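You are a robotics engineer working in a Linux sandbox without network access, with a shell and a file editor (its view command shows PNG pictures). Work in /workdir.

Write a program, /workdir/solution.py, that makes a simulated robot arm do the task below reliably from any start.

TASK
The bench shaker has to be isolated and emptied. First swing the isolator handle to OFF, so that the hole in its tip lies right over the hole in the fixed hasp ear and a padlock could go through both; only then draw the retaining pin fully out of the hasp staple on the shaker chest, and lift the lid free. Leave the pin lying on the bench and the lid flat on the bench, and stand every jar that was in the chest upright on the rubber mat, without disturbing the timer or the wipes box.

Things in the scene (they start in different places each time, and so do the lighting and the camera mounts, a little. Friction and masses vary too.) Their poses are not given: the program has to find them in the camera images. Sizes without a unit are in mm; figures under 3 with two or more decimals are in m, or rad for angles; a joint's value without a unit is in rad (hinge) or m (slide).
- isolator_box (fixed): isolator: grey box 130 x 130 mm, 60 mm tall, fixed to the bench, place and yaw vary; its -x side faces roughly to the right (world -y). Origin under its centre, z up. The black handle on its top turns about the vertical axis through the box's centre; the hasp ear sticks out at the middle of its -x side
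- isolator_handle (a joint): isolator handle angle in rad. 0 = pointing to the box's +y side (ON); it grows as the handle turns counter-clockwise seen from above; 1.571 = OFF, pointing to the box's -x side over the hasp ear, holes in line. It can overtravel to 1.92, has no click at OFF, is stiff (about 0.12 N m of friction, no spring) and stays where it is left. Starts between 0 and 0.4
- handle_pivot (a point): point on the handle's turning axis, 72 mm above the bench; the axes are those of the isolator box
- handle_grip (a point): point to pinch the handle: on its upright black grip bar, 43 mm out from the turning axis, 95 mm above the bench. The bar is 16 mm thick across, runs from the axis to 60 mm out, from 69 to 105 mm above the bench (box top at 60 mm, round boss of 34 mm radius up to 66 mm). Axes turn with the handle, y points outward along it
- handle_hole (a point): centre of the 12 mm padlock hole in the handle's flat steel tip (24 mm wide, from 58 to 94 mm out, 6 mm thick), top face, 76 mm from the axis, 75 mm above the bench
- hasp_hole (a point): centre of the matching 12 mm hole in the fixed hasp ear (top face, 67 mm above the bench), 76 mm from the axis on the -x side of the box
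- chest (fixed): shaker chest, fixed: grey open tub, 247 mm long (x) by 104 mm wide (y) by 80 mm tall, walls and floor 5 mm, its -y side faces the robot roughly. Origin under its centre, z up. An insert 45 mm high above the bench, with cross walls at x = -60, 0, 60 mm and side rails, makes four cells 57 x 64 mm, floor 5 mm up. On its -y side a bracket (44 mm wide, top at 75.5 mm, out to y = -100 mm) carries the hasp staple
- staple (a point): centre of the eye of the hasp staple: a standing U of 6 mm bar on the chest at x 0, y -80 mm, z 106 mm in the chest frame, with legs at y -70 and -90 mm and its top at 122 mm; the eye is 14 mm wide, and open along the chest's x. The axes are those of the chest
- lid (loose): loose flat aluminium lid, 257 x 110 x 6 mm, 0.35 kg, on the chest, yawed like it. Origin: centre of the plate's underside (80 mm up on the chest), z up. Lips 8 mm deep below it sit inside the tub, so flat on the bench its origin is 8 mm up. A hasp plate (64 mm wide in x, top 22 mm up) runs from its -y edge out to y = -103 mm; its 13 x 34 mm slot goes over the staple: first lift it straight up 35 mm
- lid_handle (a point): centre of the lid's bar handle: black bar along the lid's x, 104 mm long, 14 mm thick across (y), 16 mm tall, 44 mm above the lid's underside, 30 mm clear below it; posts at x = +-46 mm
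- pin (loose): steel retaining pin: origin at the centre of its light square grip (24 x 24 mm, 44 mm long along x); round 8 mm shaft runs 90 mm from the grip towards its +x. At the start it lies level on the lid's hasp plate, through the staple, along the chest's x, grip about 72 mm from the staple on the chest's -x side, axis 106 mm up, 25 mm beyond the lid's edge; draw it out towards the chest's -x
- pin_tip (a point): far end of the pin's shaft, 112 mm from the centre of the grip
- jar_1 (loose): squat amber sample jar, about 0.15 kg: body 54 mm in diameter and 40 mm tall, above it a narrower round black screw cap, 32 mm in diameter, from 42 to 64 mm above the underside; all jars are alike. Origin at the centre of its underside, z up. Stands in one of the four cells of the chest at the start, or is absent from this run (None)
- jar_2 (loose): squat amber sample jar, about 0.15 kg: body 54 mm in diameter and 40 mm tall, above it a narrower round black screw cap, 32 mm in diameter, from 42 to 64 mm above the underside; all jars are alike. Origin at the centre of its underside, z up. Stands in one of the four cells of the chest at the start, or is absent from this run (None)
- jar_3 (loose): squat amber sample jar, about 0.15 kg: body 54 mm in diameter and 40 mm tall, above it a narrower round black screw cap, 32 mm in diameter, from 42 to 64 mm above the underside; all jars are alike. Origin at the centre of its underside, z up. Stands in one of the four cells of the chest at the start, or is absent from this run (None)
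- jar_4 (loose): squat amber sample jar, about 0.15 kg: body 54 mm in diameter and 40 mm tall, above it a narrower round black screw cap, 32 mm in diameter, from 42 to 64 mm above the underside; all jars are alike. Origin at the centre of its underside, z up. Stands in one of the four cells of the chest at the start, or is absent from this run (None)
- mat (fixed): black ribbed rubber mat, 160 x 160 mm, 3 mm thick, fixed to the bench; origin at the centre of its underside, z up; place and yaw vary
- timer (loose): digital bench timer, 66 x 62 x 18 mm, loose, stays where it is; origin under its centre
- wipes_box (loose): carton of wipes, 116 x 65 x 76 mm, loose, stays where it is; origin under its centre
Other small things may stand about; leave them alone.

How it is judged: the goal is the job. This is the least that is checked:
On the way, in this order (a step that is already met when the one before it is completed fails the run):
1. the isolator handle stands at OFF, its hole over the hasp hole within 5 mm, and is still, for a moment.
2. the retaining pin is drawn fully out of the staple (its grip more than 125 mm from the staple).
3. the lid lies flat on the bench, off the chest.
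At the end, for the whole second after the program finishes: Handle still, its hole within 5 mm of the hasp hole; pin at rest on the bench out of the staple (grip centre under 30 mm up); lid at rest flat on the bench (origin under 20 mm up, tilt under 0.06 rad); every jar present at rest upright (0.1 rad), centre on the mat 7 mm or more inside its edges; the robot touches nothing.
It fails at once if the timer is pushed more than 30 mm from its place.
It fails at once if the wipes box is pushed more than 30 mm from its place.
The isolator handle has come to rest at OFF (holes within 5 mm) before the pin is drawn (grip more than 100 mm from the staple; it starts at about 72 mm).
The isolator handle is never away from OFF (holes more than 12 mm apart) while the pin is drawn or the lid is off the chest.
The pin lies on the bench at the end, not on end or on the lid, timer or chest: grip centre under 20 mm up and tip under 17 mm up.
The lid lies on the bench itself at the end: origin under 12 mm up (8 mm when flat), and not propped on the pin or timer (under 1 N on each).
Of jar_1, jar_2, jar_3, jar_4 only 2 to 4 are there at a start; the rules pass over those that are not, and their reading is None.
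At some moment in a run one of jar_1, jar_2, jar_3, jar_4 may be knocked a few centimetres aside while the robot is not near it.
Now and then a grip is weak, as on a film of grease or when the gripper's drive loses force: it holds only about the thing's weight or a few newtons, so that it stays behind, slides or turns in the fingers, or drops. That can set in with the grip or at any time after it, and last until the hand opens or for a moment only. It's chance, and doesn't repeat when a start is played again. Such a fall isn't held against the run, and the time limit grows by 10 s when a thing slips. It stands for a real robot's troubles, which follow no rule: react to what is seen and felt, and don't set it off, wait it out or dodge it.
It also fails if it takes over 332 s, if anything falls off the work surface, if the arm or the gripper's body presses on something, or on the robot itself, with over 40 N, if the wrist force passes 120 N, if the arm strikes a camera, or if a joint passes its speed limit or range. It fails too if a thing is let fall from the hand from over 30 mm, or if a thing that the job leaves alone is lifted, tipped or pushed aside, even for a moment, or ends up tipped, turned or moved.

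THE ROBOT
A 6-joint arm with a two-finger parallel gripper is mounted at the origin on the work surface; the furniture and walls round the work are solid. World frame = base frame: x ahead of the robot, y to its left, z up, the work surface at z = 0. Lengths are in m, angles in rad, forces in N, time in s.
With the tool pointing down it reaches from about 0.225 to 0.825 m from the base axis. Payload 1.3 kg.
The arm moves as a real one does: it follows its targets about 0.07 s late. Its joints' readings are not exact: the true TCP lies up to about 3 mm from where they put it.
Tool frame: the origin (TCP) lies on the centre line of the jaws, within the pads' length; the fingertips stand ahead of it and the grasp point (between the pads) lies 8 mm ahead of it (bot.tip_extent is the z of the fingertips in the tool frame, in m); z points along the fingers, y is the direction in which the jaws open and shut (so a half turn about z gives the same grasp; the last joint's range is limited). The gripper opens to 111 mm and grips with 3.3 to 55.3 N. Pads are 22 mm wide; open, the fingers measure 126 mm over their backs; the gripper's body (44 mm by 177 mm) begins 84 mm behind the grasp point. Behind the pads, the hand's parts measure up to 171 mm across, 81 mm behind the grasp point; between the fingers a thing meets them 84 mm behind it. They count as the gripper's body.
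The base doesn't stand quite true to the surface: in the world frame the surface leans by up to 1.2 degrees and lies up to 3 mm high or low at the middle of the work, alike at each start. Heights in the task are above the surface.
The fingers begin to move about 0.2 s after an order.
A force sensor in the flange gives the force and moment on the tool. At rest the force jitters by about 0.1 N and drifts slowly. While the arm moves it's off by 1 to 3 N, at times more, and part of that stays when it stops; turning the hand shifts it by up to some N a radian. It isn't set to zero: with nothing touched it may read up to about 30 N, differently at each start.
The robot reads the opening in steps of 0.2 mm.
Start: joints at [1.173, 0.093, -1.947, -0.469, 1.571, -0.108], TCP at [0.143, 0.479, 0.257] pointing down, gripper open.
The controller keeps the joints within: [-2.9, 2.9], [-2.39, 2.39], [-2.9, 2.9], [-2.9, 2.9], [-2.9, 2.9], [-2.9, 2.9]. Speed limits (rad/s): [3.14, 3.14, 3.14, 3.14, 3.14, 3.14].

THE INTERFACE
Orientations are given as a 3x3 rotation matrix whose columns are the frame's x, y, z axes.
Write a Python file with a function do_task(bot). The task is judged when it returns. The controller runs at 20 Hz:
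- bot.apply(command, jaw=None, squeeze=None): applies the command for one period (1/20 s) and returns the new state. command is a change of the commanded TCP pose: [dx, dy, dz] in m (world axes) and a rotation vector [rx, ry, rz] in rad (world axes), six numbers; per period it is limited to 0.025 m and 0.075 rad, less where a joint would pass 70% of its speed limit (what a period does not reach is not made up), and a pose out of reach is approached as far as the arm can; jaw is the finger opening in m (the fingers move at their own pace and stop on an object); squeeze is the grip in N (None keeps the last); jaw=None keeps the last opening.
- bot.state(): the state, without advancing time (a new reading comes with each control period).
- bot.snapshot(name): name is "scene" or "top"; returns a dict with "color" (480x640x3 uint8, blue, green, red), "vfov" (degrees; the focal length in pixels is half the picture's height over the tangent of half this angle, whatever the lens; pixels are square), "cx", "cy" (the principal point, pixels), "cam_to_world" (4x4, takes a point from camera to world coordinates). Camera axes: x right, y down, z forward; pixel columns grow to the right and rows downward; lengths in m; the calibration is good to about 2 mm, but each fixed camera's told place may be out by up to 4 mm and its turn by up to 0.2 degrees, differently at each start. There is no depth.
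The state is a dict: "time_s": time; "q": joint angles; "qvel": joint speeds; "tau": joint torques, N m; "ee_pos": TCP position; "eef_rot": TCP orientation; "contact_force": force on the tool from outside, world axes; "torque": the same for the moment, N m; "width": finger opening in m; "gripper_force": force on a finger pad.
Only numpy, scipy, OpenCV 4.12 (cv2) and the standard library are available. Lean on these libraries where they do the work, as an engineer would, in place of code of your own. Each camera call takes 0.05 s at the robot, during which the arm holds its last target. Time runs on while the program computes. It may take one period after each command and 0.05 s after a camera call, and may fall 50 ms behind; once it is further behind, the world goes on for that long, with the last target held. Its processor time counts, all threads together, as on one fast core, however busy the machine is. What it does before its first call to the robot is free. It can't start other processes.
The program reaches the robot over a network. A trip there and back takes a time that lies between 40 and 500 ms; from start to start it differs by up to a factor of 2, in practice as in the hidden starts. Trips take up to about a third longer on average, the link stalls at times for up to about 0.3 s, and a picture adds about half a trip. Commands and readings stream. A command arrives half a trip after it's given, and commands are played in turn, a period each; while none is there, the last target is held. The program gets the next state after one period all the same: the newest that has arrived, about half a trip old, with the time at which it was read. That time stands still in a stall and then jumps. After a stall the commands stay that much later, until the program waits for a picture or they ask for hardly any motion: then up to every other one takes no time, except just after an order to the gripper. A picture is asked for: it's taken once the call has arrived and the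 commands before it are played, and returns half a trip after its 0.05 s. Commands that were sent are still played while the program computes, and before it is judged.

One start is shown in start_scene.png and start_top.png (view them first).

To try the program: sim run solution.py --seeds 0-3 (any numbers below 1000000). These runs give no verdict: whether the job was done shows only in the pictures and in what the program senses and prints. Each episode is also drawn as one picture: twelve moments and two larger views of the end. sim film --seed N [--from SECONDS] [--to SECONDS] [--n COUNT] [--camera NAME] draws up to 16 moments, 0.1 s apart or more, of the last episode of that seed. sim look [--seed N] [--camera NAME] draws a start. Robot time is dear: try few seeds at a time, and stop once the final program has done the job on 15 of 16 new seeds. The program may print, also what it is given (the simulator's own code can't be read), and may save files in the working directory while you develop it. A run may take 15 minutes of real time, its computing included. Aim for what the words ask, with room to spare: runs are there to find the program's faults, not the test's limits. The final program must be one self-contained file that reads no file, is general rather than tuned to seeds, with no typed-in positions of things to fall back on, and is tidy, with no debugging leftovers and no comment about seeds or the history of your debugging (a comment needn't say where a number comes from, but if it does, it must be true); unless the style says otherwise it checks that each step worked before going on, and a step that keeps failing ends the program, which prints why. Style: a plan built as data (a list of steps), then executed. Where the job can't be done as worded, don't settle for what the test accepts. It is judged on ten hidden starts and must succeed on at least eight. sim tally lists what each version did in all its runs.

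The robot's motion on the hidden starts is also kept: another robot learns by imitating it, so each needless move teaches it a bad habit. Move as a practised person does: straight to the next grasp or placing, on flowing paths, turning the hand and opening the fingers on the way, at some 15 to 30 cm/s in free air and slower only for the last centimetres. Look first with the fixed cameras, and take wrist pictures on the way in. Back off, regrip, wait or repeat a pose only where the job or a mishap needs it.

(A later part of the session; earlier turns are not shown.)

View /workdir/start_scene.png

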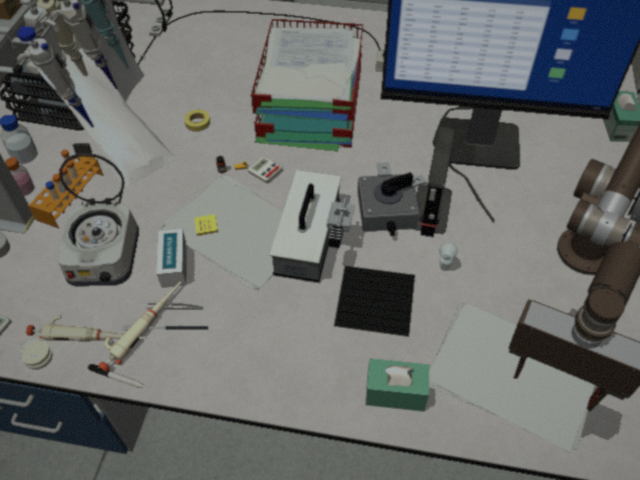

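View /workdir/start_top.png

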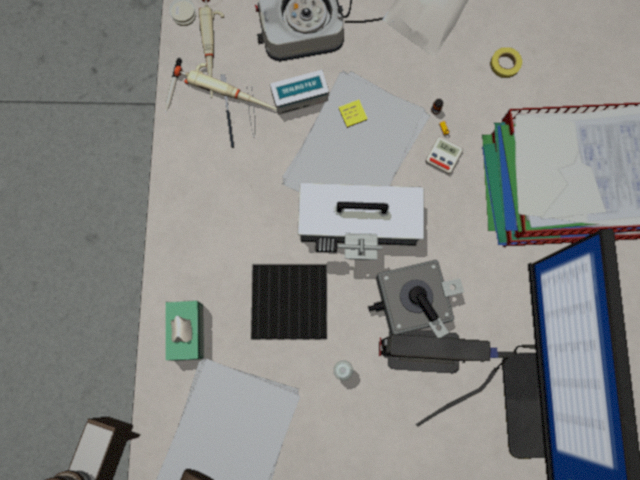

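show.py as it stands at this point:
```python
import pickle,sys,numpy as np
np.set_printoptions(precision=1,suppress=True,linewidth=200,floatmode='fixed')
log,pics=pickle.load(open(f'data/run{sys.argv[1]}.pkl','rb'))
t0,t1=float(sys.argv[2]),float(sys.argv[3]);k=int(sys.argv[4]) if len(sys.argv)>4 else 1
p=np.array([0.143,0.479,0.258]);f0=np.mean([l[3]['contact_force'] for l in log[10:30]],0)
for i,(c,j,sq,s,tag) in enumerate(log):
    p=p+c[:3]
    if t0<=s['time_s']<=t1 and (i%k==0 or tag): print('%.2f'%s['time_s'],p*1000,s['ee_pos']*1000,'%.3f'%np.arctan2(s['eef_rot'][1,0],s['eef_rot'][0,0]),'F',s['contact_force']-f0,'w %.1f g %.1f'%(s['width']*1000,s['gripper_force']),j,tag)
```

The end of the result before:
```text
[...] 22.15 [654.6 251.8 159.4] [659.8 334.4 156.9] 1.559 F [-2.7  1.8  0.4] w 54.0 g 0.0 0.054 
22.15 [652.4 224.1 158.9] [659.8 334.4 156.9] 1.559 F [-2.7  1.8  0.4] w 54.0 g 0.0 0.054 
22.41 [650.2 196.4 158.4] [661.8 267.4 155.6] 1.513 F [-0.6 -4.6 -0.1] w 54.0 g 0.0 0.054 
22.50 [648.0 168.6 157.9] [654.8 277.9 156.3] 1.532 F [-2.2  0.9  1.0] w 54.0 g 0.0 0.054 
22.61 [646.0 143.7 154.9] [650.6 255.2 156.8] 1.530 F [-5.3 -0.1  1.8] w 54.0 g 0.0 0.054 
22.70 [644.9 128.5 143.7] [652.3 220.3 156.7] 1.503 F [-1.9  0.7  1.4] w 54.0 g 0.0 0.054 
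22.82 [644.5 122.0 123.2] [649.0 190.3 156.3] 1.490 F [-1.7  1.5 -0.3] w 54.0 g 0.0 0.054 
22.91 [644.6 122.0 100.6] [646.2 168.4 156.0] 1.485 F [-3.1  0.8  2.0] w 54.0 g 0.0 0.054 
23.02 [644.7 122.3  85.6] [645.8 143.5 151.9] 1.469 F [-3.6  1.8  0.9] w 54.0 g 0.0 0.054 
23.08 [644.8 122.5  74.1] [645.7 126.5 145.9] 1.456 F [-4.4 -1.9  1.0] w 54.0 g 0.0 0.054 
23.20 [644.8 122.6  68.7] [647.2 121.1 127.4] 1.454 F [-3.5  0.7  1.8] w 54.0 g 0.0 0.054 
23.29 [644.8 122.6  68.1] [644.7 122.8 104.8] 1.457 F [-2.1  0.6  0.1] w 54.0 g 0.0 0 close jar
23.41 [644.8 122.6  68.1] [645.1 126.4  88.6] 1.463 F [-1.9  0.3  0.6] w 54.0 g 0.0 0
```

View /workdir/pics/film_18_0.png

```bash
cd /workdir; python3 show.py 0 23 31 2; cat > pics.py <<'E'
import pickle,sys,numpy as np,cv2
log,pics=pickle.load(open(f'data/run{sys.argv[1]}.pkl','rb'))
idx=[int(a) for a in sys.argv[2].split(',')] if len(sys.argv)>2 else range(len(pics))
k=float(sys.argv[3]) if len(sys.argv)>3 else 2;per=int(sys.argv[4]) if len(sys.argv)>4 else 3
ims=[]
for i in idx:
    n,j,p=pics[i]
    im=cv2.resize(p['color'][150:390,170:480] if n=='top' else p['color'][140:380,200:510],None,fx=k,fy=k,interpolation=cv2.INTER_CUBIC)
    cv2.putText(im,'%d %s %.1f'%(i,n,log[min(j,len(log)-1)][3]['time_s']),(5,20),0,0.7,(0,0,255),2);ims.append(im)
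while len(ims)%per: ims.append(ims[0]*0)
cv2.imwrite('a.png',np.vstack([np.hstack(ims[i:i+per]) for i in range(0,len(ims),per)]));print(len(pics))
E
python3 pics.py 0 2,3,4,5,10,11,12,13,18,19,22,23 2
```

View /workdir/a.png

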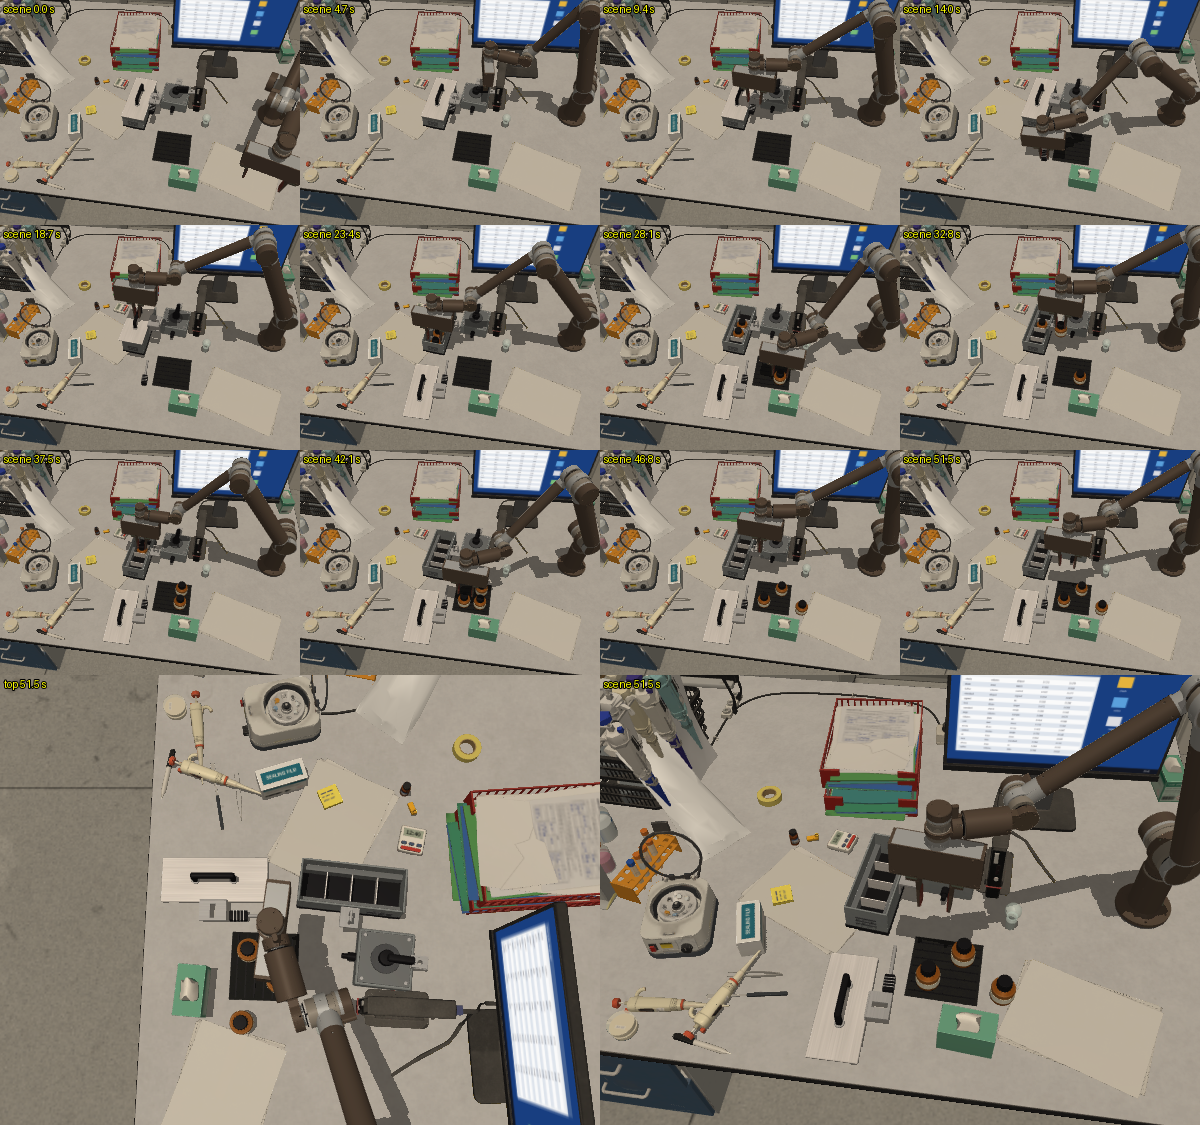

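```text
23.02 [644.7 122.3  85.6] [645.8 143.5 151.9] 1.469 F [-3.6  1.8  0.9] w 54.0 g 0.0 0.054 
23.08 [644.8 122.5  74.1] [645.7 126.5 145.9] 1.456 F [-4.4 -1.9  1.0] w 54.0 g 0.0 0.054 
23.20 [644.8 122.6  68.7] [647.2 121.1 127.4] 1.454 F [-3.5  0.7  1.8] w 54.0 g 0.0 0.054 
23.29 [644.8 122.6  68.1] [644.7 122.8 104.8] 1.457 F [-2.1  0.6  0.1] w 54.0 g 0.0 0 close jar
23.41 [644.8 122.6  68.1] [645.1 126.4  88.6] 1.463 F [-1.9  0.3  0.6] w 54.0 g 0.0 0 
24.06 [644.8 122.6  68.1] [644.9 123.4  68.2] 1.453 F [-2.5  0.2  0.2] w 31.6 g 20.0 0 [top][scene]
24.06 [644.8 122.6  68.1] [644.9 123.4  68.2] 1.453 F [-2.5  0.2  0.2] w 31.6 g 20.0 0 
24.06 [644.8 122.6  68.8] [644.9 123.4  68.2] 1.453 F [-2.5  0.2  0.2] w 31.6 g 20.0 0 lift jar
24.32 [644.8 122.5  70.6] [645.0 123.4  68.2] 1.453 F [-2.3  0.3  1.7] w 31.6 g 20.0 0 
24.43 [644.7 122.4  80.1] [645.0 123.4  68.2] 1.453 F [-2.4  0.4  2.0] w 31.6 g 20.0 0 
24.50 [644.7 122.2  92.1] [645.1 123.3  68.2] 1.453 F [-2.3  0.4  1.4] w 31.6 g 20.0 0 
24.64 [644.6 122.0 104.1] [642.5 122.8  68.4] 1.455 F [-1.4  1.8 -0.8] w 31.6 g 20.0 0 
24.74 [644.5 121.8 116.3] [641.5 122.6  74.7] 1.460 F [ 2.1  1.0 -4.6] w 31.6 g 20.0 0 
24.83 [644.4 121.5 133.6] [641.6 122.4  87.7] 1.459 F [-0.0  1.6 -3.1] w 31.6 g 20.0 0 
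24.94 [644.2 121.0 158.7] [641.5 122.2 102.7] 1.456 F [-1.8  1.6 -2.7] w 31.6 g 20.0 0 
25.03 [641.9 122.0 184.0] [641.7 120.6 115.8] 1.455 F [-1.5  0.2 -3.8] w 31.6 g 20.0 0 
25.11 [632.9 127.9 199.7] [641.4 118.6 128.7] 1.454 F [-1.8  0.1 -3.9] w 31.6 g 20.0 0 
25.23 [616.1 139.2 206.7] [641.5 117.5 158.0] 1.453 F [-0.5 -2.0 -2.0] w 31.6 g 20.0 0 
25.32 [593.4 154.7 207.3] [640.6 117.7 183.0] 1.452 F [-1.9 -0.8 -0.3] w 31.6 g 20.0 0 
25.43 [570.3 170.5 207.4] [633.4 118.7 201.9] 1.442 F [-1.0  0.0 -2.7] w 31.6 g 20.0 0 
25.54 [547.2 186.4 207.5] [613.7 130.1 210.3] 1.437 F [-0.4 -1.1 -1.9] w 31.6 g 20.0 0 
25.62 [524.1 202.2 207.6] [595.0 145.2 208.6] 1.441 F [-1.5 -1.1 -2.1] w 31.6 g 20.0 0 
25.74 [501.0 218.0 207.7] [564.9 171.7 208.9] 1.449 F [-3.3  0.7 -0.2] w 31.6 g 20.0 0 
25.78 [477.9 233.8 207.8] [555.4 178.6 209.1] 1.449 F [-1.7  1.6 -1.6] w 31.6 g 20.0 0 
25.78 [454.9 249.6 206.3] [555.4 178.6 209.1] 1.449 F [-1.7  1.6 -1.6] w 31.6 g 20.0 0 
26.02 [435.9 262.9 196.7] [502.9 216.7 209.7] 1.453 F [-6.7  3.0 -1.7] w 31.6 g 20.0 0 
26.13 [424.4 271.1 178.5] [500.9 210.4 209.5] 1.434 F [ 2.0 -3.7 -2.3] w 31.6 g 20.0 0 
26.23 [420.2 274.6 151.8] [478.6 229.1 208.4] 1.434 F [-3.2  0.1 -1.2] w 31.6 g 20.0 0 
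26.33 [420.3 275.1 123.9] [452.6 251.5 206.6] 1.448 F [-1.0 -0.4 -0.2] w 31.6 g 20.0 0 
26.43 [420.4 275.6 100.0] [435.9 262.0 195.8] 1.448 F [-1.3 -1.9 -2.4] w 31.6 g 20.0 0 
26.51 [420.6 275.8  84.1] [427.8 270.8 185.2] 1.451 F [-2.0  2.3  0.8] w 31.6 g 20.0 0 
26.64 [420.6 276.0  75.9] [422.9 274.1 149.3] 1.449 F [-3.2  2.5 -1.3] w 31.6 g 20.0 0 
26.74 [420.7 276.1  70.9] [423.8 273.7 122.0] 1.448 F [-2.6 -0.6 -1.8] w 31.6 g 20.0 0 
26.84 [420.7 276.1  67.4] [423.8 273.5  99.8] 1.448 F [-4.7 -0.0 -2.2] w 31.6 g 20.0 0 
26.92 [420.7 276.1  67.1] [424.1 273.8  89.0] 1.447 F [-2.0  0.8 -2.6] w 31.6 g 20.0 0 jar down
26.92 [420.7 276.1  67.1] [424.1 273.8  89.0] 1.447 F [-2.0  0.8 -2.6] w 31.6 g 20.0 0 
27.13 [420.7 276.1  67.1] [423.7 274.9  73.6] 1.449 F [-1.6  0.1 -1.2] w 31.6 g 20.0 0 
27.23 [420.7 276.1  67.1] [422.0 275.3  68.9] 1.451 F [-1.9  0.4 -2.3] w 31.6 g 20.0 0.054 
27.90 [420.7 276.1  67.8] [421.4 276.8  67.7] 1.453 F [-2.1  0.2  0.4] w 53.9 g 0.0 0.054 [top][scene]to jar
28.01 [420.6 276.0  73.5] [421.2 276.7  67.2] 1.453 F [-2.4 -0.0  0.1] w 54.0 g 0.0 0.054 
28.11 [420.5 275.8  87.5] [421.1 276.7  67.2] 1.453 F [-2.4  0.1  0.2] w 54.0 g 0.0 0.054 
28.18 [420.4 275.4 109.5] [419.1 275.5  66.6] 1.452 F [-2.2 -0.1 -1.5] w 54.0 g 0.0 0.054 
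28.31 [421.9 273.3 134.5] [416.1 273.7  78.6] 1.453 F [-2.6  0.3 -1.0] w 54.0 g 0.0 0.054 
28.40 [429.4 265.6 150.4] [416.0 273.6  97.0] 1.453 F [-3.9 -0.9  1.9] w 54.0 g 0.0 0.054 
28.42 [443.6 251.4 157.4] [416.9 274.0 100.6] 1.453 F [-3.9 -0.3  3.3] w 54.0 g 0.0 0.054 
28.42 [463.2 232.2 157.7] [416.9 274.0 100.6] 1.453 F [-3.9 -0.3  3.3] w 54.0 g 0.0 0.054 
28.68 [483.2 212.6 157.5] [422.6 268.3 138.3] 1.449 F [-2.1  0.4  0.0] w 54.0 g 0.0 0.054 
28.80 [503.1 193.0 157.3] [423.1 267.8 139.2] 1.450 F [-1.9 -0.2 -0.3] w 54.0 g 0.0 0.054 
28.90 [523.1 173.4 157.1] [428.4 266.2 149.3] 1.465 F [-4.0  2.4  1.0] w 54.0 g 0.0 0.054 
29.01 [543.1 153.8 156.9] [449.5 245.1 156.4] 1.462 F [-2.0 -0.2  1.2] w 54.0 g 0.0 0.054 
29.10 [563.1 134.1 156.7] [467.8 229.1 158.9] 1.461 F [-0.9  1.5  1.2] w 54.0 g 0.0 0.054 
29.20 [583.1 114.5 156.5] [487.9 208.7 158.7] 1.461 F [-2.5 -1.6  0.2] w 54.0 g 0.0 0.054 
29.30 [603.0  94.9 156.3] [508.2 188.7 158.7] 1.460 F [-3.8 -0.4  1.8] w 54.0 g 0.0 0.054 
29.40 [621.0  77.4 153.5] [528.3 169.2 158.5] 1.460 F [-3.5 -0.1  1.2] w 54.0 g 0.0 0.054 
29.50 [632.1  66.7 142.4] [548.4 149.8 158.3] 1.460 F [-3.5  2.4  0.5] w 54.0 g 0.0 0.054 
29.61 [637.1  62.3 121.9] [570.2 128.8 158.0] 1.460 F [-3.1  2.7 -1.4] w 54.0 g 0.0 0.054 
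29.69 [637.5  62.5  99.4] [586.9 112.6 157.9] 1.460 F [-2.7  0.2 -1.7] w 54.0 g 0.0 0.054 
29.81 [637.6  62.7  84.4] [610.2  89.9 157.3] 1.460 F [-2.3  2.0  0.6] w 54.0 g 0.0 0.054 
29.89 [637.7  62.9  72.9] [624.0  74.9 153.3] 1.456 F [-1.0  0.9 -0.0] w 54.0 g 0.0 0.054 
29.99 [637.7  63.0  67.6] [633.0  60.2 138.6] 1.447 F [-1.3 -0.2 -0.4] w 54.0 g 0.0 0.054 
30.08 [637.7  63.0  67.0] [638.2  60.6 120.1] 1.451 F [-0.8  0.2  0.7] w 54.0 g 0.0 0 close jar
30.15 [637.7  63.0  67.0] [639.1  61.9 106.3] 1.453 F [-3.0 -0.2  0.6] w 54.0 g 0.0 0 
24
```

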